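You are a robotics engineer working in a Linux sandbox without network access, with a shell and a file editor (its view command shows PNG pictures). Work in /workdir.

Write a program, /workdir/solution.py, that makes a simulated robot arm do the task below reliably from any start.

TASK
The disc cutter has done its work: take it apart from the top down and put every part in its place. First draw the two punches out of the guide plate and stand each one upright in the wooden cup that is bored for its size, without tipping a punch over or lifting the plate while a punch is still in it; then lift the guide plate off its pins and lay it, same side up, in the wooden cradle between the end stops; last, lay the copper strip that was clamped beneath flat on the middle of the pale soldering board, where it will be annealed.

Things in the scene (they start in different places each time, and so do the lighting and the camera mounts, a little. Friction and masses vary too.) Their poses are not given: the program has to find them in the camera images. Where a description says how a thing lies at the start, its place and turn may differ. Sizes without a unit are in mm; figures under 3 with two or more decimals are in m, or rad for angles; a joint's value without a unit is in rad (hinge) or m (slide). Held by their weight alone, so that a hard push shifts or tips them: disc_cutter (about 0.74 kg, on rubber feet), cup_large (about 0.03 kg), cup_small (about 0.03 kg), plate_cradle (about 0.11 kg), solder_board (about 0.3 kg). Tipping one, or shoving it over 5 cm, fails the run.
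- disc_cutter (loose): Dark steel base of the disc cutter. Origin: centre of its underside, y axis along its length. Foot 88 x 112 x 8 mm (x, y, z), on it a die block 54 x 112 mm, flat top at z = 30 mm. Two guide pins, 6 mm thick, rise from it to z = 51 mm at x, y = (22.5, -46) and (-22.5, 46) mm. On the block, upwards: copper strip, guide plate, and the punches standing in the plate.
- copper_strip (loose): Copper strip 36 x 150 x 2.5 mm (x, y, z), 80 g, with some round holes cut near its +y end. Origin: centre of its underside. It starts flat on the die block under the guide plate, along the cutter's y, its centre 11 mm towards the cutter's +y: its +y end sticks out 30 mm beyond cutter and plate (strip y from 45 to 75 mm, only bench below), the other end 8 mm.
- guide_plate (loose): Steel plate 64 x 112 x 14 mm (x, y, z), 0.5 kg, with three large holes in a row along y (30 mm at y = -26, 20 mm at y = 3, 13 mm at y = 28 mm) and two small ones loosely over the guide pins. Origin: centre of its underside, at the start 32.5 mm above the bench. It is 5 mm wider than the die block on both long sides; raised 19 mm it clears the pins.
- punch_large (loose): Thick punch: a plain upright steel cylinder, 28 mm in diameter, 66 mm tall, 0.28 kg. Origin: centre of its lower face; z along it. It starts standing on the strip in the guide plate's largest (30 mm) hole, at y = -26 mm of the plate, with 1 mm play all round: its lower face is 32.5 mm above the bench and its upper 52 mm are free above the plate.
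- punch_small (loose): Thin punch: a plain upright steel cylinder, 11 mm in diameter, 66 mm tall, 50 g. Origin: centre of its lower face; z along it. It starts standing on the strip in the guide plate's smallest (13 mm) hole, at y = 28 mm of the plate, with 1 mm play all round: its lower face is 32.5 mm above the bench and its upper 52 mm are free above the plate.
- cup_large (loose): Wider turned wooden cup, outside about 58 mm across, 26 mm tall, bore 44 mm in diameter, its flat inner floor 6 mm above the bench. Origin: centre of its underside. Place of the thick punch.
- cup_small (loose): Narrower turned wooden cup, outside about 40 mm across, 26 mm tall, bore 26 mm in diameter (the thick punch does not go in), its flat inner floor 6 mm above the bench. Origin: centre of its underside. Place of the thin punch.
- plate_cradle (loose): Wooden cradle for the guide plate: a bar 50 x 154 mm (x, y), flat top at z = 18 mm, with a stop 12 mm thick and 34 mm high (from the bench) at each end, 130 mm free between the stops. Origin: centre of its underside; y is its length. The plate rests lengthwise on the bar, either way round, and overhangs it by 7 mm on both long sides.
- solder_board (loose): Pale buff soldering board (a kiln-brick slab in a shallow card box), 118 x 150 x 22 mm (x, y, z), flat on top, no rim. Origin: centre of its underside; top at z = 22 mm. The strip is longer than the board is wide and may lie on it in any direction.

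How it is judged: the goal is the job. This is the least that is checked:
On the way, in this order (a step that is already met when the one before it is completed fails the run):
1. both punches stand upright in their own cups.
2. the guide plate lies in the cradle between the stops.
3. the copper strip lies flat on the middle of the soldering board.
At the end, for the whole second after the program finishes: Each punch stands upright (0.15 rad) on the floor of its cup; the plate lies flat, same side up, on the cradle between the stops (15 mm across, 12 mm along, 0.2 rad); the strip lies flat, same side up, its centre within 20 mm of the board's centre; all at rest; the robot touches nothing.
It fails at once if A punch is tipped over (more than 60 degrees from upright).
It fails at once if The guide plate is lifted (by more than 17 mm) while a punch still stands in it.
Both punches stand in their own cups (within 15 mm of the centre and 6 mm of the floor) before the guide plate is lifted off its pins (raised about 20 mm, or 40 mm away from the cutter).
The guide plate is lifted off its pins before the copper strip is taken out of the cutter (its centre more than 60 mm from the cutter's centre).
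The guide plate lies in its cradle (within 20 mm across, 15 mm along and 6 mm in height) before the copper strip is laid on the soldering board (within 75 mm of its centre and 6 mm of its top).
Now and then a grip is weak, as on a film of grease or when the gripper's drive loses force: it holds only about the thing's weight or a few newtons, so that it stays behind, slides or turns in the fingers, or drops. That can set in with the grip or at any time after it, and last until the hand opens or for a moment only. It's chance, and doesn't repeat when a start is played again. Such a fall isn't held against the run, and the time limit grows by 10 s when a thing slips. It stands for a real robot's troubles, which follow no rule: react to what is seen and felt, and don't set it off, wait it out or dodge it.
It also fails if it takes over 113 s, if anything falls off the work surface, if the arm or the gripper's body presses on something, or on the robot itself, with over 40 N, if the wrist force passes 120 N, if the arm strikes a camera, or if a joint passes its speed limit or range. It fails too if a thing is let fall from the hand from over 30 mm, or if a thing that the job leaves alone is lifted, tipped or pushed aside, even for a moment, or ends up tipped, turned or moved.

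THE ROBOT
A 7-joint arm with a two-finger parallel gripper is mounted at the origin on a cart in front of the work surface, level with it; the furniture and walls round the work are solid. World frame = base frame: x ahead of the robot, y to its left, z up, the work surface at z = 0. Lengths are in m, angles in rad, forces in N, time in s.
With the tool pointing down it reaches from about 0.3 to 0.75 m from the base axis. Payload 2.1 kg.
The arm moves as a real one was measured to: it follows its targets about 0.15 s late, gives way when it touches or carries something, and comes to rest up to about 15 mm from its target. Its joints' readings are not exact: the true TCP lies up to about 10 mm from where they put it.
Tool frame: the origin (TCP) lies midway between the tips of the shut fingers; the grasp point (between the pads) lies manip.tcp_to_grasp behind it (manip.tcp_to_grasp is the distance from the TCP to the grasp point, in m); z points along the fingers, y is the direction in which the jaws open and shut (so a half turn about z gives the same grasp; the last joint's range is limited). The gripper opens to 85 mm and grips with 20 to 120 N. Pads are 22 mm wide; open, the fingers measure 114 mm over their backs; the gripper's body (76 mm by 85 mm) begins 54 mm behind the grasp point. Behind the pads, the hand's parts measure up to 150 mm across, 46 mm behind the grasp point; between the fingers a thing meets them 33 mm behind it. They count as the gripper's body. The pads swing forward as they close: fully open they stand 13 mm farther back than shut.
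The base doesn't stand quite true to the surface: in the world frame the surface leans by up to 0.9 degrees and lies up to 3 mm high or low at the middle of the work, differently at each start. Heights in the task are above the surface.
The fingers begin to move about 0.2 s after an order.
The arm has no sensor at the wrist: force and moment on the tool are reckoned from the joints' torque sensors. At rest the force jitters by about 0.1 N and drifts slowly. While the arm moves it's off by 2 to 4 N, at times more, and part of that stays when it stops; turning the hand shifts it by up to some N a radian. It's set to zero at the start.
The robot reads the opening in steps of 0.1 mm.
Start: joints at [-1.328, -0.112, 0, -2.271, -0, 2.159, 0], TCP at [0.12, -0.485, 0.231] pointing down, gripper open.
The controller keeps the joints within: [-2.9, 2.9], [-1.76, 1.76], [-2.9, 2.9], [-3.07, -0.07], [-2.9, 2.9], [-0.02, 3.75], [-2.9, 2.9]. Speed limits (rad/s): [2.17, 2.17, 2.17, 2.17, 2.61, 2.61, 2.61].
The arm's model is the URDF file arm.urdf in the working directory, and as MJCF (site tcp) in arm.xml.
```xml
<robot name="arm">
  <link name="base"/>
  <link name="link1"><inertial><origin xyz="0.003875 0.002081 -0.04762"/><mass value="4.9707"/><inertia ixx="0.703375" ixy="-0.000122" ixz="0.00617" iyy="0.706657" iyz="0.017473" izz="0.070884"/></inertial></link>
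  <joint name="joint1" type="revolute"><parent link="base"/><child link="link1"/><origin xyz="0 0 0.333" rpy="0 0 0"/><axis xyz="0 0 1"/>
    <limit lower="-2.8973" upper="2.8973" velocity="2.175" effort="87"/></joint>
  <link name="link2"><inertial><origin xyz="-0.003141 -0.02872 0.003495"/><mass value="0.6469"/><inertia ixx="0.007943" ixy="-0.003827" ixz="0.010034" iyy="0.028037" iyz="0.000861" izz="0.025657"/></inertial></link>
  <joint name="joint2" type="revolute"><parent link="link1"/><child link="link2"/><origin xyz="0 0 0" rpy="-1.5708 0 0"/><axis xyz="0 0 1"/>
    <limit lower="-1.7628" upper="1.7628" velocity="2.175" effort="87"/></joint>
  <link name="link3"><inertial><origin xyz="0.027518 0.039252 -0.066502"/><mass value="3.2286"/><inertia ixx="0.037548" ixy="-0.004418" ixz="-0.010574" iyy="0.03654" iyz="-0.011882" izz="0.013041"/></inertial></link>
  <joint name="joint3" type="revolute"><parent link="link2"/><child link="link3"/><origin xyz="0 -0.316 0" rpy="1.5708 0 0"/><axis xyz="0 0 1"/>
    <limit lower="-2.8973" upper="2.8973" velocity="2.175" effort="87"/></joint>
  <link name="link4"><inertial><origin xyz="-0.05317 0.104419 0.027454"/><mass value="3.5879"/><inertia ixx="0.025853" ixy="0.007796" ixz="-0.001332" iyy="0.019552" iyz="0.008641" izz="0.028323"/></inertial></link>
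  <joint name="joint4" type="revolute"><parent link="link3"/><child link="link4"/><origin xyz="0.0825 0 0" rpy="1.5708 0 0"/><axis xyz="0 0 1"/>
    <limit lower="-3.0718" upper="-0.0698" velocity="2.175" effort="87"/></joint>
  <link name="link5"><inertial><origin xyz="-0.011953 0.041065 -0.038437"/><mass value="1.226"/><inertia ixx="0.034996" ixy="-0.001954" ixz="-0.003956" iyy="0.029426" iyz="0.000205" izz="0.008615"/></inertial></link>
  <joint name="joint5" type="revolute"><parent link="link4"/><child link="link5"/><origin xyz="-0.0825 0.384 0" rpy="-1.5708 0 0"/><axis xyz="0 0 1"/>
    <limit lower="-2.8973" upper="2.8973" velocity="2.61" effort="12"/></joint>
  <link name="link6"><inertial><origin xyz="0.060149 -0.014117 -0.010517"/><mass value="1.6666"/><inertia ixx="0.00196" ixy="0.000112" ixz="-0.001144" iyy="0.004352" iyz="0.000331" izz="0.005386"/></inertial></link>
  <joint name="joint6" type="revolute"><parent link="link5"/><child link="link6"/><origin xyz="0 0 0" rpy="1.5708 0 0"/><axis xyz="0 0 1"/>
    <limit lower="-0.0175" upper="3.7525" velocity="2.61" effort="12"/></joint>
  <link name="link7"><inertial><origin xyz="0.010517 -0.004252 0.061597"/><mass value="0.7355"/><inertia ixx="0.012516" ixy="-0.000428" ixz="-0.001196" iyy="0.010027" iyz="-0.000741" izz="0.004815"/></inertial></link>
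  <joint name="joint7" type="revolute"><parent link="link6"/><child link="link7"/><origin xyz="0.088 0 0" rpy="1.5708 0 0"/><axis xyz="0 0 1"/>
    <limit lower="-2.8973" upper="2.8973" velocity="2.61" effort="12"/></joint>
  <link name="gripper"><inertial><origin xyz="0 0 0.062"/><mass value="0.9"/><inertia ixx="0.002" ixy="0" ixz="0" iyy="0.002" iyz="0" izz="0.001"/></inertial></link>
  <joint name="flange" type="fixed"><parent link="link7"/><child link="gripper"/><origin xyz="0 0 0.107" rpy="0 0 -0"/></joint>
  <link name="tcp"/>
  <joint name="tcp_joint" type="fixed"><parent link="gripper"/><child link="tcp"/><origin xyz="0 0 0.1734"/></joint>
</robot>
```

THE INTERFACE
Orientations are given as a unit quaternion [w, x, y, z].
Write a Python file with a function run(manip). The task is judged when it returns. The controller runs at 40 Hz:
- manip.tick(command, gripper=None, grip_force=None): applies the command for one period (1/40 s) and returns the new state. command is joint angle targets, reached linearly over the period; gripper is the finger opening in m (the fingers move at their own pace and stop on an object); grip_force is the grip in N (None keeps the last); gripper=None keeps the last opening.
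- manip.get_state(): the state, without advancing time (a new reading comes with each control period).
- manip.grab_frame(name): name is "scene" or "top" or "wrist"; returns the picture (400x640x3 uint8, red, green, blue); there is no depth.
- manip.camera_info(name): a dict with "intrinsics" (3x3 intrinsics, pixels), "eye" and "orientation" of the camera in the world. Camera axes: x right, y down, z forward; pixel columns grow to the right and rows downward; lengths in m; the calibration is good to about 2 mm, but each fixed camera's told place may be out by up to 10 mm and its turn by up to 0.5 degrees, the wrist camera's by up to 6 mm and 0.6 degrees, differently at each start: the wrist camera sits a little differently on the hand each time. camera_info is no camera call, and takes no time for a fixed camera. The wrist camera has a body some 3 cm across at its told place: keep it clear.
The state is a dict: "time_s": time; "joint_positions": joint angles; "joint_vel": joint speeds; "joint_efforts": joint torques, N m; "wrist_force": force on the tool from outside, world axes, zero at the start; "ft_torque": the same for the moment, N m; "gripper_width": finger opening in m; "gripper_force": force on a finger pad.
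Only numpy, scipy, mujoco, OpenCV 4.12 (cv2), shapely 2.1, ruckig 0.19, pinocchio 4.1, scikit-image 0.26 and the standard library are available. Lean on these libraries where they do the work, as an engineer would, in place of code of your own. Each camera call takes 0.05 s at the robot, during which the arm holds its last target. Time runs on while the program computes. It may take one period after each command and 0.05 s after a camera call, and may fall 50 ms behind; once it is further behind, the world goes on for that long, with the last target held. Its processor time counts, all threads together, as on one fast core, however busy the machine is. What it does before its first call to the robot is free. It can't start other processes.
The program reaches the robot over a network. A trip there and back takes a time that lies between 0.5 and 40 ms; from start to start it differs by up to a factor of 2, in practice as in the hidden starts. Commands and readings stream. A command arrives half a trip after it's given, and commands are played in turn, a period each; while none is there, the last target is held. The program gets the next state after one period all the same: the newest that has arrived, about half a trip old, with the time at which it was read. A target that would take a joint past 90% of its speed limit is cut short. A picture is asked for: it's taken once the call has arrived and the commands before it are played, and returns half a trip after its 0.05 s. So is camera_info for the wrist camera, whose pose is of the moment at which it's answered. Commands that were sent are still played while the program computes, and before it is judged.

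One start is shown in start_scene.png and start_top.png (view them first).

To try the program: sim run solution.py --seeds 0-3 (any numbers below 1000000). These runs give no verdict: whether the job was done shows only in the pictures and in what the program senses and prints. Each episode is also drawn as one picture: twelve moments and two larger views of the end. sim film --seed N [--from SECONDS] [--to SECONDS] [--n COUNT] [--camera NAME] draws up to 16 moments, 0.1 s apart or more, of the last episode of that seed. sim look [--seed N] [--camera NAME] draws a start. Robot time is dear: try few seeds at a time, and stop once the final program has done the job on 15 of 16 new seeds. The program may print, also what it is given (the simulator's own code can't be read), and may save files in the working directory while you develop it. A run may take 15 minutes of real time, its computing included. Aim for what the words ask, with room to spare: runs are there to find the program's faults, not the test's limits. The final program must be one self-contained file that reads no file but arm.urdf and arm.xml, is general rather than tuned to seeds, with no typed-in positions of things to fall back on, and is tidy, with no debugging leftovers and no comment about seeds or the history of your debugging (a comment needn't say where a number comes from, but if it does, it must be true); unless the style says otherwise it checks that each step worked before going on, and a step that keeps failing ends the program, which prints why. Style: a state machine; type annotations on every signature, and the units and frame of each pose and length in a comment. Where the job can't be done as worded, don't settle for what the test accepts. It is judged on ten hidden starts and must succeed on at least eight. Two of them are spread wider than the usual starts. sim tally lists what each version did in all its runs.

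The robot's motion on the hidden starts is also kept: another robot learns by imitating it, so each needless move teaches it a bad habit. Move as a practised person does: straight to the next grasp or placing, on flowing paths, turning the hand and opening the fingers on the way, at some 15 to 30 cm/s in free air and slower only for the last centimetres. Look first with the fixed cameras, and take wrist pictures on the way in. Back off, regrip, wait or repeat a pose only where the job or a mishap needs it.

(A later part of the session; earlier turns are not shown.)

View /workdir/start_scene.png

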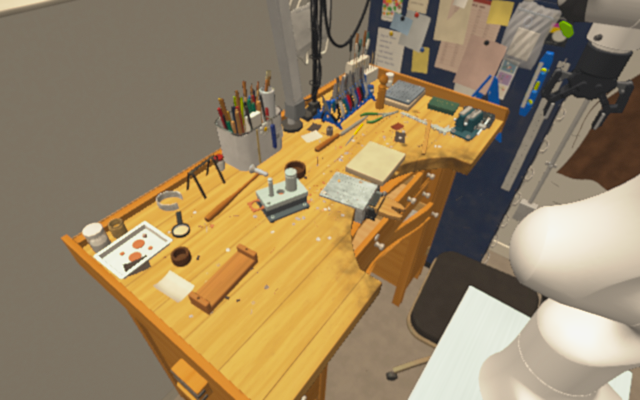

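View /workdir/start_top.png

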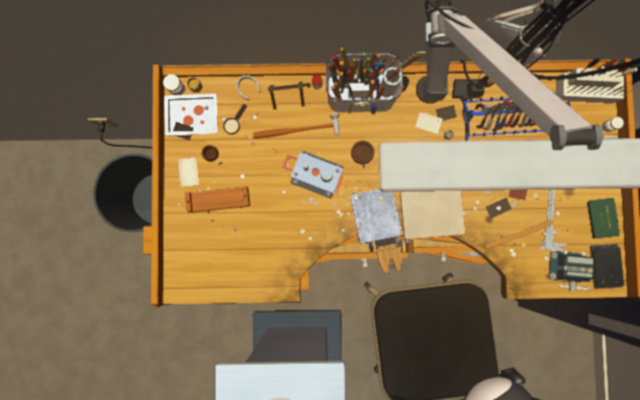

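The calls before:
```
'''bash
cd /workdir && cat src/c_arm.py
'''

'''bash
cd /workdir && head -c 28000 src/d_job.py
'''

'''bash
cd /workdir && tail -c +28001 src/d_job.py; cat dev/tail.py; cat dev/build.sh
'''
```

```text

# ---------------------------------------------------------------- the arm

PERIOD = 0.025  # s
TOOL_DOWN = np.diag([1.0, -1.0, -1.0])
JOINT_LOW = np.array([-2.87, -1.74, -2.87, -3.05, -2.87, 0.0, -2.87])  # rad
JOINT_HIGH = np.array([2.87, 1.74, 2.87, -0.09, 2.87, 3.72, 2.87])
MAX_JOINT_STEP = 1.6 * PERIOD  # rad per period

# How the arm follows its targets: springs and dampers in the joints and at the flange, and joint friction (SI units).
JOINT_STIFFNESS = np.diag([40.0, 30, 50, 25, 35, 25, 10])
JOINT_DAMPING = np.diag([5.3, 6.4, 5, 5.8, 3, 2.1, 1.1])
FLANGE_STIFFNESS = np.diag([730.0, 730, 730, 14.5, 14.5, 14.5])
FLANGE_DAMPING = np.diag([33.0, 33, 33, 2, 2, 2])
JOINT_FRICTION = np.array([1.05, 1.55, 0.7, 0.7, 0.7, 0.83, 0.35])
FLANGE_TO_TCP = 0.1734  # m
DEAD_TIME = 0.095  # s from a target's period to the reading that answers it
SHUTTER_LEAD = 0.055  # s by which a picture is older than the reading that comes with it

AIR_SPEED = 0.27  # m/s
NEAR_SPEED = 0.11
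TOUCH_SPEED = 0.025
TURN_SPEED = 1.1  # rad/s
JOINT_SPEED = 1.3
RAMP_TIME = 0.4  # s to reach full speed


def tool_pose(coordinates: Array) -> Pose:
    """Tool pose from tool coordinates: x, y, z (m, world) and yaw, pitch, roll (rad) from pointing down."""
    pose = make_pose(coordinates[:3])
    pose[:3, :3] = Rotation.from_euler("ZYX", coordinates[3:]).as_matrix() @ TOOL_DOWN
    return pose


def tool_coordinates(pose: Pose) -> Array:
    """The inverse of `tool_pose`, with the yaw (rad) that keeps the last joint nearest its middle."""
    yaw, pitch, roll = Rotation.from_matrix(pose[:3, :3] @ TOOL_DOWN).as_euler("ZYX")
    bearing = np.arctan2(pose[1, 3], pose[0, 3])
    return np.r_[pose[:3, 3], bearing + wrapped(yaw - bearing), pitch, roll]


def upward(height: float) -> Array:
    """A change of tool coordinates straight up by `height` (m)."""
    return np.array([0, 0, height, 0, 0, 0.0])


@dataclass
class Stroke:
    """A smooth change of the tool coordinates. Strokes overlap and add up, which rounds the path's corners."""
    change: Array  # m and rad
    start: float  # s on the arm's clock
    speed: float  # m/s
    least: float = 0.0  # s that it must take at full speed, for the joints' sake
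    duration: float = field(init=False)  # s

    def __post_init__(self) -> None:
        cruise = max(np.linalg.norm(self.change[:3]) / self.speed, abs(self.change[3:]).max() / TURN_SPEED, self.least)
        ramp_time = RAMP_TIME * min(1.0, np.sqrt(self.speed / AIR_SPEED))
        self.duration = max(0.3, cruise + ramp_time if cruise > ramp_time else 2 * np.sqrt(cruise * ramp_time))
        self._ramp = min(ramp_time, self.duration / 2)

    @property
    def end(self) -> float:
        """Time (s) at which it is complete."""
        return self.start + self.duration

    def share(self, time: Array | float) -> Array:
        """How much of the change (0 to 1) is made by `time` (s)."""
        t = np.clip(time - self.start, 0, self.duration)
        edge = np.minimum(t, self.duration - t)
        within = np.minimum(edge, self._ramp)
        covered = (within - self._ramp / np.pi * np.sin(np.pi * within / self._ramp)) / 2 + edge - within
        covered = covered / (self.duration - self._ramp)
        return np.where(t < self.duration / 2, covered, 1 - covered)

    def time_of(self, share: float) -> float:
        """Time (s) at which `share` of the change is made."""
        times = np.linspace(self.start, self.end, 50)
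        return float(np.interp(share, self.share(times), times))


class Arm:
    """Plays strokes of the tool, making up for the arm's lag, friction and load, and takes the pictures."""

    def __init__(self, manip: Any) -> None:
        self.manip = manip
        self.model = mujoco.MjModel.from_xml_path("arm.xml")
        self.data = mujoco.MjData(self.model)
        self.state = manip.get_state()
        self.joints = np.array(self.state["joint_positions"])  # rad, where the strokes want the arm now
        self.command = self.joints.copy()
        self.origin = tool_coordinates(self.forward(self.joints))  # tool coordinates before the pending strokes
        self.strokes: list[Stroke] = []
        self.clock = 0.0  # s
        self.history = [(self.state["time_s"], self.joints.copy())]
        self.trim = np.zeros(7)  # N m, learnt torque that the model lacks
        self.rub = np.zeros(7)  # N m, torque spent on friction
        self.load = 0.0  # N, weight made up for
        self.carried = 0.0  # N, weight in the hand
        self.yielding = False  # whether the tool touches something fixed, which it must not fight
        self.opening = FULL_OPENING  # m
        self.grip_force = 40.0  # N
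        self.lag = np.zeros(6)  # m and rad, world axes: where the tool should be, less where it is
        self.intrinsics = np.eye(3)
        self.mount = np.eye(4)  # wrist camera in the tool frame

    def forward(self, joints: Array) -> Pose:
        """Tool pose at `joints` (rad)."""
        self.data.qpos[:] = joints
        mujoco.mj_kinematics(self.model, self.data)
        mujoco.mj_comPos(self.model, self.data)
        pose = make_pose(self.data.site_xpos[0])
        pose[:3, :3] = self.data.site_xmat[0].reshape(3, 3)
        return pose

    def jacobian(self) -> Array:
        """TCP Jacobian (world axes) at the joints last given to `forward`."""
        jacobian = np.zeros((6, 7))
        mujoco.mj_jacSite(self.model, self.data, jacobian[:3], jacobian[3:], 0)
        return jacobian

    def inverse(self, pose: Pose, joints: Array, rounds: int = 2) -> Array:
        """Joints (rad) near `joints` for a tool pose; the third joint stays where it is."""
        for _ in range(rounds):
            now = self.forward(joints)
            error = np.r_[pose[:3, 3] - now[:3, 3], cv2.Rodrigues(pose[:3, :3] @ now[:3, :3].T)[0].ravel()]
            jacobian = self.jacobian() * (np.arange(7) != 2)
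            step = jacobian.T @ np.linalg.solve(jacobian @ jacobian.T + 1e-5 * np.eye(6), error)
            joints = np.clip(joints + step / max(1.0, abs(step).max() / 0.3), JOINT_LOW, JOINT_HIGH)
        return joints

    def joint_time(self, goal: Array) -> float:
        """Time (s) that the joints need from the pending strokes' end to tool coordinates `goal`.
        It is inf if the goal is out of reach, or so near a singular posture that the arm could not be steered there."""
        path = np.linspace(self.goal, goal, 13)
        joints = [self.inverse(tool_pose(path[0]), self.joints, 10)]
        for coordinates in path[1:]:
            pose = tool_pose(coordinates)
            joints.append(self.inverse(pose, joints[-1], 3))
            if abs(self.forward(joints[-1]) - pose).max() > 0.004:
                return np.inf
        agility = np.linalg.svd(np.delete(self.jacobian(), 2, axis=1) * np.repeat([1, 0.3], 3)[:, None])[1][-1]
        if agility < (0.075 if abs(goal[4:]).max() > 0.3 else 0.04):
            return np.inf
        return float(abs(np.diff(joints, axis=0)).max() * (len(path) - 1) / JOINT_SPEED)

    @property
    def tool(self) -> Pose:
        """Tool pose as last read."""
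        return self.forward(self.state["joint_positions"])

    @property
    def width(self) -> float:
        """Finger opening (m) as last read."""
        return float(self.state["gripper_width"])

    @property
    def goal(self) -> Array:
        """Tool coordinates at which the pending strokes end."""
        return self.origin + sum((stroke.change for stroke in self.strokes), np.zeros(6))

    @property
    def end(self) -> float:
        """Time (s) at which the pending strokes end."""
        return max([self.clock] + [stroke.end for stroke in self.strokes])

    def planned(self, time: float) -> Array:
        """Tool coordinates wanted at `time` (s)."""
        return self.origin + sum((stroke.change * stroke.share(time) for stroke in self.strokes), np.zeros(6))

    def add(self, change: Array, speed: float, start: float = 0.0, least: float = 0.0) -> Stroke:
        """Add a stroke at `speed` (m/s) that begins at `start` (s), or now."""
        self.strokes.append(Stroke(change, max(start, self.clock), speed, least))
        return self.strokes[-1]

    def halt(self) -> None:
        """Drop the pending strokes and brake smoothly."""
        here = self.planned(self.clock)
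        velocity = (self.planned(self.clock + PERIOD) - here) / PERIOD
        braking = Stroke(velocity * 0.15, self.clock - 0.15, np.inf)
        self.origin, self.strokes = here - braking.change / 2, [braking]

    def rest_here(self, press: float = 0.0) -> None:
        """Drop the pending strokes and stay where the tool is, aiming `press` (m) lower."""
        self.origin, self.strokes = tool_coordinates(self.tool) - upward(press), []
        self.joints = self.inverse(tool_pose(self.origin), self.joints)
        self.history = [(self.state["time_s"], self.joints)]

    def step(self, lead: float = 0.0) -> None:
        """Run one control period, aiming `lead` (s) ahead along the strokes."""
        self.clock += PERIOD
        for stroke in [stroke for stroke in self.strokes if stroke.end < self.clock - PERIOD]:
            self.origin = self.origin + stroke.change
        self.strokes = [stroke for stroke in self.strokes if stroke.end >= self.clock - PERIOD]
        before, self.joints, after = (self.inverse(tool_pose(self.planned(self.clock + lead + shift)), self.joints)
                                      for shift in (-PERIOD, 0, PERIOD))
        velocity = (after - before) / (2 * PERIOD)
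        acceleration = (after - 2 * self.joints + before) / PERIOD ** 2

        times, targets = zip(*self.history)
        due = np.array([np.interp(self.state["time_s"] - DEAD_TIME, times, joint) for joint in zip(*targets)])
        error = due - self.state["joint_positions"]
        fingers = self.forward(self.joints)[:3, 2] * FLANGE_TO_TCP
        jacobian = self.jacobian()
        self.lag = jacobian @ error
        flange = np.vstack([jacobian[:3] + np.cross(fingers, jacobian[3:], axisb=0, axisc=0), jacobian[3:]])
        stiffness = JOINT_STIFFNESS + flange.T @ FLANGE_STIFFNESS @ flange
        damping = JOINT_DAMPING + flange.T @ FLANGE_DAMPING @ flange
        inertial = np.zeros(7)
        mujoco.mj_makeM(self.model, self.data)
        mujoco.mj_mulM(self.model, self.data, inertial, acceleration)

        urge = velocity
        if not self.yielding:
            urge = velocity + 2.0 * error
            calm = 1 / (1 + (np.linalg.norm(jacobian[:3] @ velocity) / 0.1) ** 2)
            self.trim = np.clip(self.trim + 2.0 * calm * PERIOD * stiffness @ error, -4, 4)
        self.rub += 0.6 * (0.9 * JOINT_FRICTION * np.tanh(urge / 0.008) - self.rub)
        self.load += float(np.clip(self.carried - self.load, -0.6, 0.6))
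        torque = inertial + damping @ velocity + self.rub + self.trim + jacobian[2] * self.load
        wanted = np.clip(self.joints + np.linalg.solve(stiffness, torque), JOINT_LOW, JOINT_HIGH)
        self.command = self.command + np.clip(wanted - self.command, -MAX_JOINT_STEP, MAX_JOINT_STEP)
        self.state = self.manip.tick(self.command, self.opening, self.grip_force)
        self.history = self.history[-11:] + [(self.state["time_s"] + lead, self.joints)]

    def run_until(self, time: float, stop: Callable[[], bool] = lambda: False) -> bool:
        """Play the strokes up to `time` (s); return whether `stop` cut that short."""
        while self.clock < time:
            self.step()
            if stop():
                return True
        return False

    def fixed_view(self, name: str) -> View:
        """A picture from a fixed camera."""
        info = self.manip.camera_info(name)
        view = View(self.manip.grab_frame(name), np.array(info["intrinsics"]), camera_pose(info))
        if name == "top":
            view.hide_lamp()
        return view

    def calibrate(self) -> bool:
        """Find how the wrist camera sits on the hand, which must be open and at rest; return whether that worked."""
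        info = self.manip.camera_info("wrist")
        self.intrinsics = np.array(info["intrinsics"])
        told = np.linalg.inv(self.tool) @ camera_pose(info)
        match = calibrate_mount(self.manip.grab_frame("wrist"), self.intrinsics, told, self.width)
        self.mount = match.pose
        return match.score > 0.5

    def wrist_view(self) -> tuple[View, Pose]:
        """A wrist picture taken in passing, with the hand masked out, and the tool pose at that moment."""
        self.step(lead=PERIOD)
        before = self.state
        image = self.manip.grab_frame("wrist")
        self.state = self.manip.get_state()
        states = (before, self.state)
        path = CubicHermiteSpline(*([state[key] for state in states]
                                    for key in ("time_s", "joint_positions", "joint_vel")))
        tool = self.forward(path(max(before["time_s"], self.state["time_s"] - SHUTTER_LEAD)))
        self.clock += 2 * PERIOD
        view = View(image, self.intrinsics, tool @ self.mount)
        view.hide([apply(tool, piece) for state in states for piece in hand_pieces(state["gripper_width"])])
        return view, tool


def camera_pose(info: dict[str, Any]) -> Pose:
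    """A camera's pose from its `camera_info`."""
    pose = make_pose(info["eye"])
    pose[:3, :3] = Rotation.from_quat(np.roll(info["orientation"], -1)).as_matrix()
    return pose
```

```text

# ---------------------------------------------------------------- the job

@dataclass(frozen=True, eq=False)
class Part:
    """A thing to be moved, how it is held and where it goes. Lengths in m, forces in N."""
    shape: Shape
    home: Pose  # cutter frame
    width: float  # between the pads
    weight: float
    force: float  # of the grip
    opening: float  # of the fingers on the way in
    tips: float  # height of the fingertips in the part's frame while it is held
    lift: float  # straight up before it may move sideways
    place: Shape
    seat: float  # height at which it rests, frame of its place

    @property
    def top(self) -> float:
        """Height (m) of its top in its own frame."""
        return float(self.shape.pieces[0][:, 2].max())

    @property
    def is_punch(self) -> bool:
        """Whether it is one of the punches."""
        return self.shape in PUNCHES

    @property
    def body(self) -> Array:
        """Corners (m, own frame) of its solid."""
        return PLATE_BODY if self.shape is PLATE else self.shape.pieces[0]


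# The strip is pinched across its middle with the fingertips resting on the die block, so that it
# hangs level and fingers and strip meet the board together.
PARTS = (
    Part(THICK, make_pose((0, THICK_Y, PLATE_SEAT)), width=0.028, weight=2.7, force=60, opening=0.054, tips=0.027,
         lift=0.044, place=WIDE_CUP, seat=CUP_FLOOR),
    Part(THIN, make_pose((0, THIN_Y, PLATE_SEAT)), width=0.011, weight=0.5, force=40, opening=0.036, tips=0.027,
         lift=0.044, place=NARROW_CUP, seat=CUP_FLOOR),
    Part(PLATE, make_pose((0, 0, PLATE_SEAT)), width=0.064, weight=4.9, force=65, opening=0.080, tips=-0.006,
         lift=0.031, place=CRADLE, seat=CRADLE_BAR),
    Part(STRIP, make_pose((0, STRIP_Y, DIE_TOP)), width=0.036, weight=0.8, force=30, opening=0.044, tips=0.0,
         lift=0.029, place=BOARD, seat=BOARD_TOP),
)
GRIP = np.array([[0, -1, 0, 0], [-1, 0, 0, 0], [0, 0, -1, 0], [0, 0, 0, 1.0]])  # tool in a part's frame: jaws across it
HOVER = 0.055  # m above the bench at which a carried part is clear of cups, cradle and board
VANTAGE = 0.16  # m, TCP height above the bench when looking for a dropped part
PICK_UP_LEAN = 0.7  # rad by which the hand leans to take a toppled punch
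STAND_UP_LEAN = np.pi / 2 - PICK_UP_LEAN  # rad by which it then leans the other way to stand the punch up
BACK_OF_BENCH = 0.76  # m, world x beyond which tall tools stand
MAX_FORCE = 120.0  # N
MAX_MISHAPS = 6  # per part


class State(Enum):
    """The steps. Each part goes from APPROACH to CHECK; REGRIP, SEARCH and TURN are for mishaps."""
    SURVEY = auto()
    APPROACH = auto()
    GRASP = auto()
    CARRY = auto()
    AIM = auto()
    SET_DOWN = auto()
    CHECK = auto()
    REGRIP = auto()
    SEARCH = auto()
    TURN = auto()
    DONE = auto()


class GiveUp(Exception):
    """A step keeps failing; the message says why."""


class Job:
    """The state machine. Each state's method does its step, checks it and returns the next state."""

    def __init__(self, manip: Any) -> None:
        self.arm = Arm(manip)
        self.poses: dict[Shape, Pose] = {}  # world, as best known
        self.todo = list(PARTS)
        self.anchored = False  # whether the wrist camera has corrected the fixed cameras' estimates
        self.at_home = True  # whether the current part is still seated in the cutter
        self.in_hand = np.eye(4)  # the held part in the tool frame
        self.gripped_at = np.zeros(6)  # tool coordinates at which the fingers closed
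        self.lean = 0.0  # rad, of the hand in taking a toppled punch
        self.mishaps = 0

    @property
    def part(self) -> Part:
        """The part being worked on."""
        return self.todo[0]

    @property
    def bench(self) -> float:
        """Height (m, world) of the bench at the cutter."""
        return float(self.poses[CUTTER][2, 3])

    def run(self) -> None:
        """Go through the states until the job is done."""
        steps = {State.SURVEY: self.survey, State.APPROACH: self.approach, State.GRASP: self.grasp,
                 State.CARRY: self.carry, State.AIM: self.aim, State.SET_DOWN: self.set_down,
                 State.CHECK: self.check, State.REGRIP: self.regrip, State.SEARCH: self.search,
                 State.TURN: self.turn}
        state = State.SURVEY
        while state is not State.DONE:
            state = steps[state]()

    def say(self, message: str) -> None:
        """Report on the current part."""
        print(f"{self.arm.state['time_s']:5.1f} s  {self.part.shape.name}: {message}")

    def mishap(self, why: str, then: State) -> State:
        """Count a failed step against the current part and go on to `then`."""
        self.say(why)
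        self.mishaps += 1
        if self.mishaps > MAX_MISHAPS:
            raise GiveUp(f"{self.part.shape.name}: {why} (mishap number {self.mishaps} with this part)")
        return then

    # ---- planning

    def clear_height(self, at: Array, held: bool) -> float:
        """Lowest TCP height (m, world) at which the hand, at tool coordinates `at`, passes over cutter and punches."""
        half = max(self.arm.opening, self.part.opening) / 2 + 0.015
        bodies = [box(both(0.012), both(half), (0, -0.06)), KNUCKLES, cylinder(0.02, (-0.025, 0.025)) + self.arm.mount[:3, 3]]
        if held:
            bodies.append(apply(self.in_hand, self.part.body))
        obstacles = [apply(self.poses[CUTTER], box(both(0.032), both(0.056), (PIN_TOP - 0.004,)))]
        obstacles += [apply(self.poses[shape], shape.pieces[0]) for shape in PUNCHES if shape is not self.part.shape]
        footprints = [footprint(corners) for corners in obstacles]
        tool, height = tool_pose(at), -np.inf
        for corners in (apply(tool, body) for body in bodies):
            gaps = shapely.distance(footprint(corners), footprints)
            for obstacle, gap in zip(obstacles, gaps):
                if gap < 0.014:
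                    height = max(height, obstacle[:, 2].max() + 0.012 + at[2] - corners[:, 2].min())
        return height

    def easiest(self, tools: Sequence[Pose], held: bool) -> Array:
        """Of tool poses (world) that serve equally, the coordinates of one that is within reach, has room round
        it, needs little turning and keeps the hand away from the back of the bench."""
        def effort(at: Array) -> float:
            """Turning needed (rad), plus a penalty for a hand that reaches far ahead or leans away from the robot."""
            tool = tool_pose(at)
            ahead = apply(tool, np.vstack([KNUCKLES, self.arm.mount[:3, 3]]))[:, 0].max()
            lean = 0.4 * abs(at[4:]).max() - tool[0, 2]
            return abs(at[3] - self.arm.goal[3]) + 80 * max(0.0, ahead - BACK_OF_BENCH) + 4 * max(0.0, lean)

        fallback = None
        for at in sorted(map(tool_coordinates, tools), key=effort):
            if self.arm.joint_time(at) < 6:
                if len(tools) <= 2 or self.clear_height(at, held) <= at[2]:
                    return at
                fallback = at if fallback is None else fallback
        if fallback is None:
            raise GiveUp(f"{self.part.shape.name}: out of the arm's reach")
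        return fallback

    def is_toppled(self) -> bool:
        """Whether the current part is a punch that leans more than the hand can."""
        return self.part.is_punch and tilt_of(self.poses[self.part.shape]) > PICK_UP_LEAN

    def pick_up_pose(self, pose: Pose, lean: float) -> Pose:
        """Tool pose that takes a punch lying at `pose`, pads down to the bench, leaning `lean` (rad) to its top."""
        position = apply(pose, np.array([0, 0, 0.036]))
        position[2] += PAD_HALF_WIDTH * np.sin(lean) - self.part.width / 2
        return make_pose(position, lean_heading(pose)) @ tipped(lean) @ GRIP

    def can_lean_to(self, pose: Pose, lean: float = PICK_UP_LEAN) -> bool:
        """Whether the hand, leaning by `lean` (rad), has the reach and the room to take a punch lying at `pose`."""
        tool = self.pick_up_pose(pose, lean)
        at = tool_coordinates(tool)
        return tool[0, 2] > -0.3 and self.arm.joint_time(at) < 5 and self.clear_height(at, held=False) <= at[2]

    def grasp_goal(self) -> Array:
        """Tool coordinates at which to close on the current part."""
        part, pose = self.part, self.poses[self.part.shape]
        tips = part.tips if self.at_home or part.shape is not PLATE else 0.002
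        grip = make_pose((0, 0, tips - pad_setback(part.width))) @ GRIP
        turns: Sequence[float] = (0, np.pi)
        if self.is_toppled():
            tool = self.pick_up_pose(pose, self.lean)
            return self.easiest([tool] if self.lean else turned(tool, turns), held=False)
        if part.is_punch and tilt_of(pose) > 0.01:
            pose = make_pose(pose[:3, 3], lean_heading(pose)) @ tipped(tilt_of(pose))
        elif part.is_punch and not self.at_home:
            turns = np.arange(0, 2 * np.pi, np.pi / 8)
        return self.easiest([pose @ make_pose((0, 0, 0), turn) @ grip for turn in turns], held=False)

    def hover_goal(self) -> Array:
        """Tool coordinates a little back along the fingers from the grasp, for the last look."""
        goal = self.grasp_goal()
        goal[:3] -= tool_pose(goal)[:3, 2] * (0.06 if self.part.is_punch else 0.035 + self.part.top - self.part.tips)
        return goal

    def put_away_pose(self) -> Pose:
        """The current part's pose (world) in its place."""
        return self.poses[self.part.place] @ make_pose((0, 0, self.part.seat))

    def place_goal(self, free: bool) -> Array:
        """Tool coordinates at which the held part rests in its place; if `free`, a punch may be turned to suit."""
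        pose, turns = self.put_away_pose(), np.array([0, np.pi])
        if self.part.is_punch:
            pose = make_pose(pose[:3, 3], self.arm.goal[3] - yaw_of(np.linalg.inv(self.in_hand)))
            turns = np.arange(0, 2 * np.pi, np.pi / 8) if free else np.zeros(1)
        return self.easiest([at @ np.linalg.inv(self.in_hand) for at in turned(pose, turns)], held=True)

    def travel(self, goal: Array, clear: float, held: bool) -> Stroke:
        """Plan one arc to tool coordinates `goal`: up to TCP height `clear` (m, world) before going sideways,
        over what stands in the way, and down. Returns the sideways stroke."""
        arm, start = self.arm, self.arm.goal
        sideways = (goal - start) * (np.arange(6) != 2)
        least = min(arm.joint_time(goal), 6.0)
        shares = np.linspace(0, 1, 17)
        needed = np.array([max(self.clear_height(start + share * sideways, held), min(clear, goal[2]))
                           for share in shares])
        needed[0] = max(needed[0], clear)
        cruise = max(needed[:-1].max() + 0.008, start[2], goal[2])

        arm.add(upward(cruise - start[2]), NEAR_SPEED if held else AIR_SPEED)
        times = np.linspace(arm.clock, arm.end, 30)
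        heights = np.maximum.accumulate([arm.planned(time)[2] for time in times])
        glide = arm.add(sideways, AIR_SPEED, least=least)
        passing = np.array([glide.time_of(share) for share in shares]) - glide.start
        glide.start = max(glide.start, *(np.interp(height, heights, times) - time
                                         for height, time in zip(needed, passing)))

        drop = cruise - goal[2]
        sink = arm.add(upward(-drop), np.clip(drop / (0.5 * glide.duration), 0.04, AIR_SPEED))
        passed = [glide.start + time - (sink.time_of((cruise - height) / drop) - sink.start)
                  for height, time in zip(needed, passing) if height > goal[2] and drop > 0]
        sink.start = max(glide.start, glide.end + 0.15 - sink.duration, *passed)
        return glide

    # ---- seeing

    def sight_cutter(self, view: View) -> bool:
        """Correct the poses of the cutter and the parts in it from the guide plate, if that is seated on it.
        The first such look also corrects the places by what the fixed cameras were out."""
        cutter, seat = self.poses[CUTTER], make_pose((0, 0, PLATE_SEAT))
        if not self.anchored:
            cutter = search(view, CUTTER, turned(cutter, (-0.08, 0, 0.08)), 0.027).pose
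        view.hide([apply(cutter @ part.home, part.body) for part in self.todo if part.is_punch])
        match = refine(view, PLATE, cutter @ seat, 0.02, 0.01)
        if not self.anchored or match.score < 0.85:
            match = refine(view, PLATE, match.pose, 0.02, 0.01)
        found = levelled(match.pose) @ np.linalg.inv(seat)
        shift = (found - self.poses[CUTTER])[:3, 3]
        if match.score < 0.6 or match.seen < 0.2 or (self.anchored and abs(shift[2]) > 0.008):
            return False
        if not self.anchored:
            for part in PARTS:
                self.poses[part.place] = nudged(self.poses[part.place], np.r_[shift * (0.7, 0.7, 1), 0, 0, 0])
        self.anchored = True
        self.seat_parts(found)
        return True

    def seat_parts(self, cutter: Pose) -> None:
        """Take `cutter` (world) as the cutter's pose, and with it the poses of the parts still in it."""
        self.poses[CUTTER] = cutter
        self.poses.update({part.shape: cutter @ part.home for part in self.todo})

    def hole_is_empty(self, view: View) -> bool:
        """Whether the copper shows through the current punch's hole."""
        mouth = apply(self.poses[self.part.shape], cylinder(0.3 * self.part.width, (PLATE_THICKNESS,)))
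        return sample(view.likeness(Tone.RED), view.project(mouth)[None]).mean() > 0.25

    def sight(self, view: View, shape: Shape, reach: float, height: float, tilt: float = 0.005) -> bool:
        """Correct the pose of a thing within `reach` (m) of where it is thought to be; `height` (m) and `tilt`
        (rad) are the uncertainties of those."""
        rough = search(view, shape, turned(self.poses[shape], (0, -0.07, 0.07) if shape.period else (0,)), reach)
        match = refine(view, shape, rough.pose, height, tilt)
        if match.score < 0.85:
            match = refine(view, shape, match.pose, height, tilt)
        if rough.score < 0.2 or match.score < (0.7 if shape in PUNCHES else 0.55) or match.seen < 0.12:
            return False
        self.note(shape, match.pose)
        return True

    def note(self, shape: Shape, pose: Pose) -> None:
        """Keep a measured pose (world); a slant too small to tell from the measuring error is dropped."""
        error = 0.1 if shape in PUNCHES else 0.05
        if tilt_of(pose) < error:
            pose = levelled(pose)
        elif abs(tilt_of(pose) - np.pi / 2) < error:
            middle = make_pose((0, 0, PUNCH_LENGTH / 2))
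            pose = make_pose((pose @ middle)[:3, 3], lean_heading(pose)) @ tipped(np.pi / 2) @ np.linalg.inv(middle)
        self.poses[shape] = pose

    def sight_part(self) -> bool:
        """Take a wrist picture and correct the current part's pose; return whether it is where it was thought."""
        view, _ = self.arm.wrist_view()
        if not self.at_home:
            return self.sight(view, self.part.shape, 0.012, 0.003, 0.03)
        if self.part.shape is STRIP:
            return self.sight(view, STRIP, 0.009, 0.0005)
        return self.sight_cutter(view) and not (self.part.is_punch and self.hole_is_empty(view))

    def sight_held(self, view: View, tool: Pose) -> None:
        """Correct how far the held part has slid and swung between the pads; `tool` is the tool's pose."""
        part = self.part
        # A hanging punch keeps plumb and can only slide; the flat parts may also swing about the jaws' axis.
        tilt, level = (0.002, 0.0005) if part.is_punch else (0.1, 0.003)
        match = refine(view, part.shape, tool @ self.in_hand, 0.01, tilt, level)
        if match.score < 0.85:
            pivot = make_pose((0, 0, -0.008)) @ GRIP
            swings = [0.0] if part.is_punch else np.arange(-0.6, 0.61, 0.15)
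            slides = np.arange(-0.005, part.top - part.tips, 0.005)
            starts = [search(view, part.shape, [tool @ pivot @ tipped(swing) @ np.linalg.inv(pivot) @ self.in_hand
                                                @ make_pose((0, 0, -slide))], 0.0)
                      for swing in swings for slide in slides]
            match = max(match, best_fit(view, part.shape, starts, 0.01, tilt, level), key=lambda fit: fit.score)
        if match.score < 0.7:
            return
        measured = np.linalg.inv(tool) @ match.pose
        before, after = (np.arctan2(pose[0, 2], -pose[2, 2]) for pose in (self.in_hand, measured))
        swing = wrapped(before - after)
        self.in_hand = nudged(self.in_hand, np.array([0, 0, 0, 0, swing if abs(swing) > 0.07 else 0.0, 0]))
        if not part.is_punch or measured[2, 3] > self.in_hand[2, 3]:
            self.in_hand[(0, 2), 3] = measured[(0, 2), 3]

    def is_put_away(self) -> bool:
        """Whether the current part was last seen resting where it belongs."""
        offset = np.linalg.inv(self.put_away_pose()) @ self.poses[self.part.shape]
        askew = self.part.shape is PLATE and (abs(wrapped(yaw_of(offset), np.pi)) > 0.12 or abs(offset[0, 3]) > 0.009)
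        return np.linalg.norm(offset[:2, 3]) < 0.012 and abs(offset[2, 3]) < 0.012 and tilt_of(offset) < 0.05 and not askew

    # ---- feeling

    def has_lost_part(self) -> bool:
        """Whether the fingers have closed well past the part's width."""
        return self.arm.width < self.part.width - 0.004

    def grip_is_weak(self) -> bool:
        """Whether the pads press with far less than was asked."""
        return self.arm.state["gripper_force"] < 0.4 * self.part.force

    def keep_hold(self) -> bool:
        """Tighten a weak grip; return whether the part is lost."""
        if self.grip_is_weak():
            self.arm.grip_force = MAX_FORCE
        return self.has_lost_part()

    def lower_until_touch(self, goal: Array, held: bool) -> float:
        """Go towards tool coordinates `goal`, slowly and straight down for the last stretch, until something stops
        the tool. Returns how far (m) above `goal` it stopped."""
        arm = self.arm
        near = arm.add(goal + upward(0.010) - arm.goal, NEAR_SPEED)
        arm.add(upward(-0.026 if held else -0.022), TOUCH_SPEED, near.end - 0.25)
        forces: list[float] = []
        heights: list[float] = []

        def stopped() -> bool:
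            """Whether the tool stalls, pushed up and hanging back from its path, or the part is gone."""
            forces.append(arm.state["wrist_force"][2])
            heights.append(arm.tool[2, 3])
            arm.yielding = heights[-1] < goal[2] + 0.008
            stalled = len(heights) > 8 and heights[-3] - heights[-1] < 0.0005
            allowed = 0.002 if forces[-1] - np.median(forces[-20:]) > 2.5 else 0.0045
            return -arm.lag[2] > (allowed if stalled else 0.010) or (held and self.keep_hold())

        arm.run_until(arm.end + 0.15, stopped)
        arm.yielding = True
        arm.rest_here(press=0.002)
        return float(arm.tool[2, 3] - goal[2])

    # ---- steps shared by states

    def open_hand(self, opening: float) -> None:
        """Open to `opening` (m) and wait until the pads are off the part."""
        arm = self.arm
        arm.carried, arm.opening = 0.0, opening
        arm.run_until(arm.clock + 1.0, lambda: arm.width > self.part.width + 0.003)
        arm.yielding = False

    def back_off(self, why: str) -> State:
        """Let go of whatever the fingers met and withdraw them for a fresh try."""
        self.open_hand(self.part.opening)
        hover = self.arm.add(self.hover_goal() - self.arm.goal, NEAR_SPEED)
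        self.arm.run_until(hover.end - 0.2)
        return self.mishap(why, State.APPROACH)

    def lost(self) -> State:
        """Stop after the part has left the fingers: it is either still in the cutter or has to be looked for."""
        arm, part = self.arm, self.part
        arm.halt()
        arm.carried, arm.opening, arm.yielding = 0.0, part.opening, False
        if self.at_home:
            return self.mishap("stayed behind", State.APPROACH)
        self.poses[part.shape] = levelled(tool_pose(arm.goal) @ self.in_hand)
        return self.mishap("slipped out of the fingers", State.SEARCH)

    def next_part(self) -> State:
        """Tick the current part off."""
        self.say("in its place")
        self.todo.pop(0)
        self.mishaps, self.at_home = 0, True
        if self.todo:
            return State.APPROACH
        self.arm.run_until(self.arm.end + 0.2)
        return State.DONE

    # ---- states

    def survey(self) -> State:
        """Calibrate the wrist camera and find the cutter and the four places with the fixed cameras."""
        for _ in range(3):
            missing = [] if self.arm.calibrate() else ["finger pads"]
            views = [self.arm.fixed_view("top"), self.arm.fixed_view("scene")]
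            self.poses.clear()
            for shape in (CUTTER, BOARD, CRADLE, WIDE_CUP, NARROW_CUP):
                match = locate(views, shape, list(self.poses.values()))
                self.poses[shape] = match.pose
                if match.score < 0.35:
                    missing.append(shape.name)
                if shape is CUTTER:
                    views[1].hide([apply(match.pose, piece) for piece in CUTTER.pieces[2:]])
            if not missing:
                self.seat_parts(self.poses[CUTTER])
                return State.APPROACH
        raise GiveUp("cannot see the " + ", ".join(missing))

    def approach(self) -> State:
        """Bring the opening hand over the part, looking on the way in."""
        arm, part = self.arm, self.part
        if self.is_toppled():
            pose = self.poses[part.shape]
            leans = (PICK_UP_LEAN, max(0.0, tilt_of(pose) - STAND_UP_LEAN))
            self.lean = next((lean for lean in leans if self.can_lean_to(pose, lean)), 0.0)
        glide = self.travel(self.hover_goal(), arm.goal[2] - 0.008, held=False)
        arm.run_until(glide.start + 0.1)
        arm.opening, arm.grip_force = part.opening, part.force
        if not self.anchored:
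            arm.run_until(glide.end - 0.65)
            if self.sight_cutter(arm.wrist_view()[0]):
                arm.add(self.hover_goal() - arm.goal, NEAR_SPEED)
        arm.run_until(arm.end - 0.25)
        if arm.width < part.opening - 0.01:
            arm.run_until(arm.clock + 1.0, lambda: arm.width > part.opening - 0.01)
        return State.GRASP if self.sight_part() else self.mishap("not where it was thought to be", State.SEARCH)

    def grasp(self) -> State:
        """Lower the fingers round the part and close them."""
        arm, part = self.arm, self.part
        correction = arm.add((self.hover_goal() - arm.goal) * (np.arange(6) != 2), NEAR_SPEED)
        if np.linalg.norm(correction.change[:2]) > 0.005:
            arm.run_until(correction.end - 0.2)
        goal = self.grasp_goal()
        if part.shape is STRIP or self.is_toppled():
            swing = pad_setback(part.opening) - pad_setback(part.width)
            blocked = self.lower_until_touch(goal - upward(swing), held=False) > 0.012
        else:
            arm.add(goal - arm.goal, NEAR_SPEED)
            blocked = arm.run_until(arm.end - 0.12, lambda: arm.lag[2] < -0.008)
        if blocked:
            arm.rest_here()
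            return self.back_off("the fingers met something on the way down")

        arm.opening = 0.0
        widths: list[float] = []

        def closed() -> bool:
            """Whether the fingers have moved and come to rest."""
            widths.append(arm.width)
            arm.yielding |= arm.width < part.width + 0.004
            return len(widths) > 12 and widths[-3] - widths[-1] < 0.0003

        arm.run_until(arm.clock + 1.5, closed)
        arm.rest_here()
        if abs(arm.width - part.width) > 0.004:
            return self.back_off(f"the fingers closed to {arm.width * 1e3:.0f} mm")
        self.in_hand = np.linalg.inv(tool_pose(goal)) @ self.poses[part.shape]
        self.gripped_at = arm.goal
        too_flat = self.is_toppled() and tilt_of(self.poses[part.shape]) - self.lean > STAND_UP_LEAN + 0.15
        return State.TURN if too_flat else State.CARRY

    def carry(self) -> State:
        """Draw the part straight up and take it over its place."""
        arm, part = self.arm, self.part
        arm.carried = part.weight
        goal = self.place_goal(free=True) + upward(HOVER - part.seat)
        clear = self.gripped_at[2] + part.lift
        glide = self.travel(goal, clear if self.at_home else max(clear, goal[2]), held=True)

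        def rise() -> float:
            """How far (m) the hand has come up."""
            return arm.tool[2, 3] - self.gripped_at[2]

        if part.shape is not STRIP and arm.run_until(glide.start, lambda: rise() > 0.008 or self.grip_is_weak()):
            if self.grip_is_weak():
                return self.mishap("the grip is weak", State.REGRIP)
        if arm.run_until(glide.start, self.keep_hold):
            return self.lost()
        arm.yielding = False
        if arm.run_until(glide.time_of(min(1.0, 0.02 / (np.linalg.norm(glide.change[:2]) + 1e-6))), self.keep_hold):
            return self.lost()
        self.at_home = False
        return self.lost() if arm.run_until(arm.end - 0.25, self.keep_hold) else State.AIM

    def regrip(self) -> State:
        """Lower a part that has barely left its seat back onto it and open the hand for a fresh grip."""
        arm = self.arm
        arm.halt()
        arm.carried = 0.0
        arm.add(self.gripped_at - arm.goal, NEAR_SPEED)
        if arm.run_until(arm.end, self.has_lost_part):
            return self.lost()
        self.open_hand(self.part.opening)
        arm.run_until(arm.clock + 0.1)
        return State.GRASP

    def turn(self) -> State:
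        """Lay a toppled punch down again facing a way from which the leaning hand can take it."""
        arm, part = self.arm, self.part
        others = [footprint(apply(self.poses[shape], shape.pieces[0])) for shape in (CUTTER, WIDE_CUP, NARROW_CUP, CRADLE)]
        back = (self.poses[CUTTER][:3, 3] - self.gripped_at[:3]) * (1, 1, 0)
        for distance in (0.0, 0.03, 0.06, -0.03, -0.06):
            here = nudged(tool_pose(self.gripped_at), np.r_[distance * back / np.linalg.norm(back), 0, 0, 0])
            tools = [tool for tool in turned(here, np.arange(0, 2 * np.pi, np.pi / 8))
                     if (pose := tool @ self.in_hand)[0, 2] < 0
                     and shapely.distance(footprint(apply(pose, part.body)), others).min() > 0.018
                     and all(self.can_lean_to(at) for at in turned(pose, (-0.15, 0.15)))]
            if tools:
                break
        else:
            self.open_hand(part.opening)
            raise GiveUp(f"{part.shape.name}: lies where there is no room to stand it up")
        goal = self.easiest(tools, held=True)
        arm.carried, arm.yielding = part.weight, False
        self.travel(goal + upward(0.03), goal[2] + 0.03, held=True)
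        if not arm.run_until(arm.end - 0.15, self.keep_hold):
            self.lower_until_touch(goal, held=True)
        if self.has_lost_part():
            return self.lost()
        self.poses[part.shape] = arm.tool @ self.in_hand
        self.open_hand(part.opening)
        rise = arm.add(upward(0.05), NEAR_SPEED)
        arm.run_until(rise.time_of(0.6))
        return self.mishap("had to be turned round", State.APPROACH)

    def aim(self) -> State:
        """See how the part sits in the hand and exactly where its place is."""
        arm, part = self.arm, self.part
        view, tool = arm.wrist_view()
        self.sight_held(view, tool)
        view.hide([apply(tool @ self.in_hand, part.body)])
        if self.sight(view, part.place, 0.045 if self.mishaps else 0.024, 0.004):
            return State.SET_DOWN
        aside = self.place_goal(free=False) + upward(HOVER - part.seat + 0.03)
        aside[:2] += 0.02
```

```text
 * (self.mishaps % 3 + 1) * tool[:2, 0]
        arm.add(aside - arm.goal, NEAR_SPEED)
        if arm.run_until(arm.end, self.keep_hold):
            return self.lost()
        return self.mishap(f"cannot see the {part.place.name}", State.AIM)

    def set_down(self) -> State:
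        """Lower the part until it rests, and let go."""
        arm, part = self.arm, self.part
        goal = self.place_goal(free=False)
        correction = arm.add((goal - arm.goal) * (np.arange(6) != 2), NEAR_SPEED)
        if correction.duration > 0.35:
            arm.run_until(correction.end - 0.3, self.keep_hold)
        short = self.lower_until_touch(goal, held=True)
        if self.has_lost_part():
            return self.lost()
        if short > (0.014 if part.is_punch else 0.011):
            arm.yielding = False
            arm.add(upward(HOVER - part.seat - short), NEAR_SPEED)
            if arm.run_until(arm.end, self.keep_hold):
                return self.lost()
            return self.mishap(f"met the {part.place.name} {short * 1e3:.0f} mm too high", State.AIM)
        self.poses[part.shape] = levelled(arm.tool @ self.in_hand)
        self.open_hand(part.width + 0.014)
        return State.CHECK

    def check(self) -> State:
        """Rise clear of the part and see, on the way up, that it rests as it should."""
        arm, part = self.arm, self.part
        rise = arm.add(upward(part.top - part.tips + (0.020 if part.is_punch else 0.045)), 0.16)
        arm.run_until(rise.time_of(0.55))
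        if part.is_punch and abs(arm.goal[4:]).max() > 0.3:  # from the side, a lean towards the camera would not show
            return State.SEARCH
        released = self.poses[part.shape]
        if self.sight(arm.wrist_view()[0], part.shape, 0.006, 0.002, 0.04) and self.is_put_away():
            if not part.is_punch or np.linalg.norm((self.poses[part.shape] - released)[:2, 3]) < 0.005:
                return self.next_part()
        return self.mishap("does not rest as it was left", State.SEARCH)

    def search(self) -> State:
        """Rise and look round where the part was last, until it is found."""
        arm, part = self.arm, self.part
        spot = np.r_[self.poses[part.shape][:2, 3], self.bench]
        for ahead in (0.03, 0.15, -0.11):
            goal = np.r_[spot + (0, 0, VANTAGE), arm.goal[3], 0, 0]
            goal[:2] += ahead * tool_pose(goal)[:2, 0]
            goal[:2] *= np.clip(np.hypot(*goal[:2]), 0.38, 0.67) / np.hypot(*goal[:2])
            glide = self.travel(goal, self.bench + 0.11, held=False)
            arm.run_until(glide.start)
            arm.opening = FULL_OPENING
            arm.run_until(arm.end + 0.2)
            view, _ = arm.wrist_view()
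            match = find_loose(view, part.shape, spot, self.put_away_pose())
            if match.score > 0.65 and match.seen > 0.5:
                self.note(part.shape, match.pose)
                self.at_home = False
                view.hide([apply(match.pose, part.body)])
                self.sight(view, part.place, 0.045, 0.004)  # the falling part may have pushed it
                return self.next_part() if self.is_put_away() else State.APPROACH
            if part.shape is not STRIP and self.is_seated(view):
                return State.APPROACH
        raise GiveUp(f"{part.shape.name}: nowhere to be seen")

    def is_seated(self, view: View) -> bool:
        """Whether the picture shows the current part back in the cutter; if so, take it to be there."""
        cutter = self.poses[CUTTER]
        if self.anchored:
            seat = make_pose((0, 0, PLATE_SEAT))
            self.poses[CUTTER] = search(view, PLATE, turned(cutter @ seat, (0, -0.07, 0.07)), 0.02).pose @ np.linalg.inv(seat)
        self.at_home = self.sight_cutter(view) and not (self.part.is_punch and self.hole_is_empty(view))
        if not self.at_home:
            self.poses[CUTTER] = cutter
        return self.at_home


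def run(manip: Any) -> None:
    """Do the job, or stop and say why not."""
    try:
        Job(manip).run()
        print("done: all four parts are in their places")
    except GiveUp as reason:
        print(f"giving up: {reason}")

import pickle as _pk, time as _tm
_run=run
def run(manip):
    L=[];Pc=[];fits=[];J={}
    class Rec:
        def __getattr__(s,n): return getattr(manip,n)
        def tick(s,q,g=None,f=None):
            a=J['j'].arm
            if 'HOOK' in globals(): g,f=HOOK(J['j'],g,f)
            st=manip.tick(q,g,f);L.append(dict(st,cmd=np.array(q),g=g,lag=a.lag.copy(),ref=a.planned(a.clock),y=a.yielding,trim=a.trim.copy(),x=tool_coordinates(a.forward(st['joint_positions']))));return st
        def grab_frame(s,n):
            im=manip.grab_frame(n);Pc.append(dict(n=n,im=im,t=manip.get_state()['time_s'],fits=[]));return im
    global refine,View
    r0=refine;v0=View.__init__
    def vi(s,im,K,C):
        v0(s,im,K,C);Pc[-1].update(K=K,C=C,hidden=s.hidden,poses=dict((k.name,v) for k,v in J['j'].poses.items()));s.rec=Pc[-1]
    View.__init__=vi
    def refine(view,shape,*a,**k):
        m=r0(view,shape,*a,**k);view.rec['fits'].append((shape.name,m.pose,m.score));return m
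    i0=Job.__init__
    def ini(s,m): J['j']=s;i0(s,m)
    Job.__init__=ini
    try: _run(Rec())
    finally:
        fn='data/run_%d.pkl'%(_tm.time_ns()//1000000%100000000);_pk.dump((L,Pc),open(fn,'wb'));print(fn)

def _wrap(name,fmt):
    f=getattr(Job,name)
    def g(s,*a,**k):
        h=s.in_hand.copy();old=dict(s.poses);r=f(s,*a,**k)
        if s.todo: s.say('  . '+name+' '+fmt(s,a,r,h,old))
        return r
    setattr(Job,name,g)
np.set_printoptions(precision=1,suppress=True)
_wrap('lower_until_touch',lambda s,a,r,h,o:'%.1f'%(r*1e3))
_wrap('sight_held',lambda s,a,r,h,o:'%s swing %.0f'%((s.in_hand-h)[:3,3]*1e3,57.3*tilt_of(np.linalg.inv(h)@s.in_hand)))
_wrap('is_put_away',lambda s,a,r,h,o:'%s %s tilt %.0f'%(r,(np.linalg.inv(s.put_away_pose())@s.poses[s.part.shape])[:3,3]*1e3,57.3*tilt_of(s.poses[s.part.shape])))
_wrap('sight',lambda s,a,r,h,o:'%s %s %s %s'%(a[1].name,r,(s.poses[a[1]]-o[a[1]])[:3,3]*1e3,np.round(a[0].rec['fits'][-1][2]*100)))
cd /workdir; cat src/a_head.py src/b_vision.py src/c_arm.py src/d_job.py > solution.py; cat solution.py dev/tail.py > dev/rec.py
```

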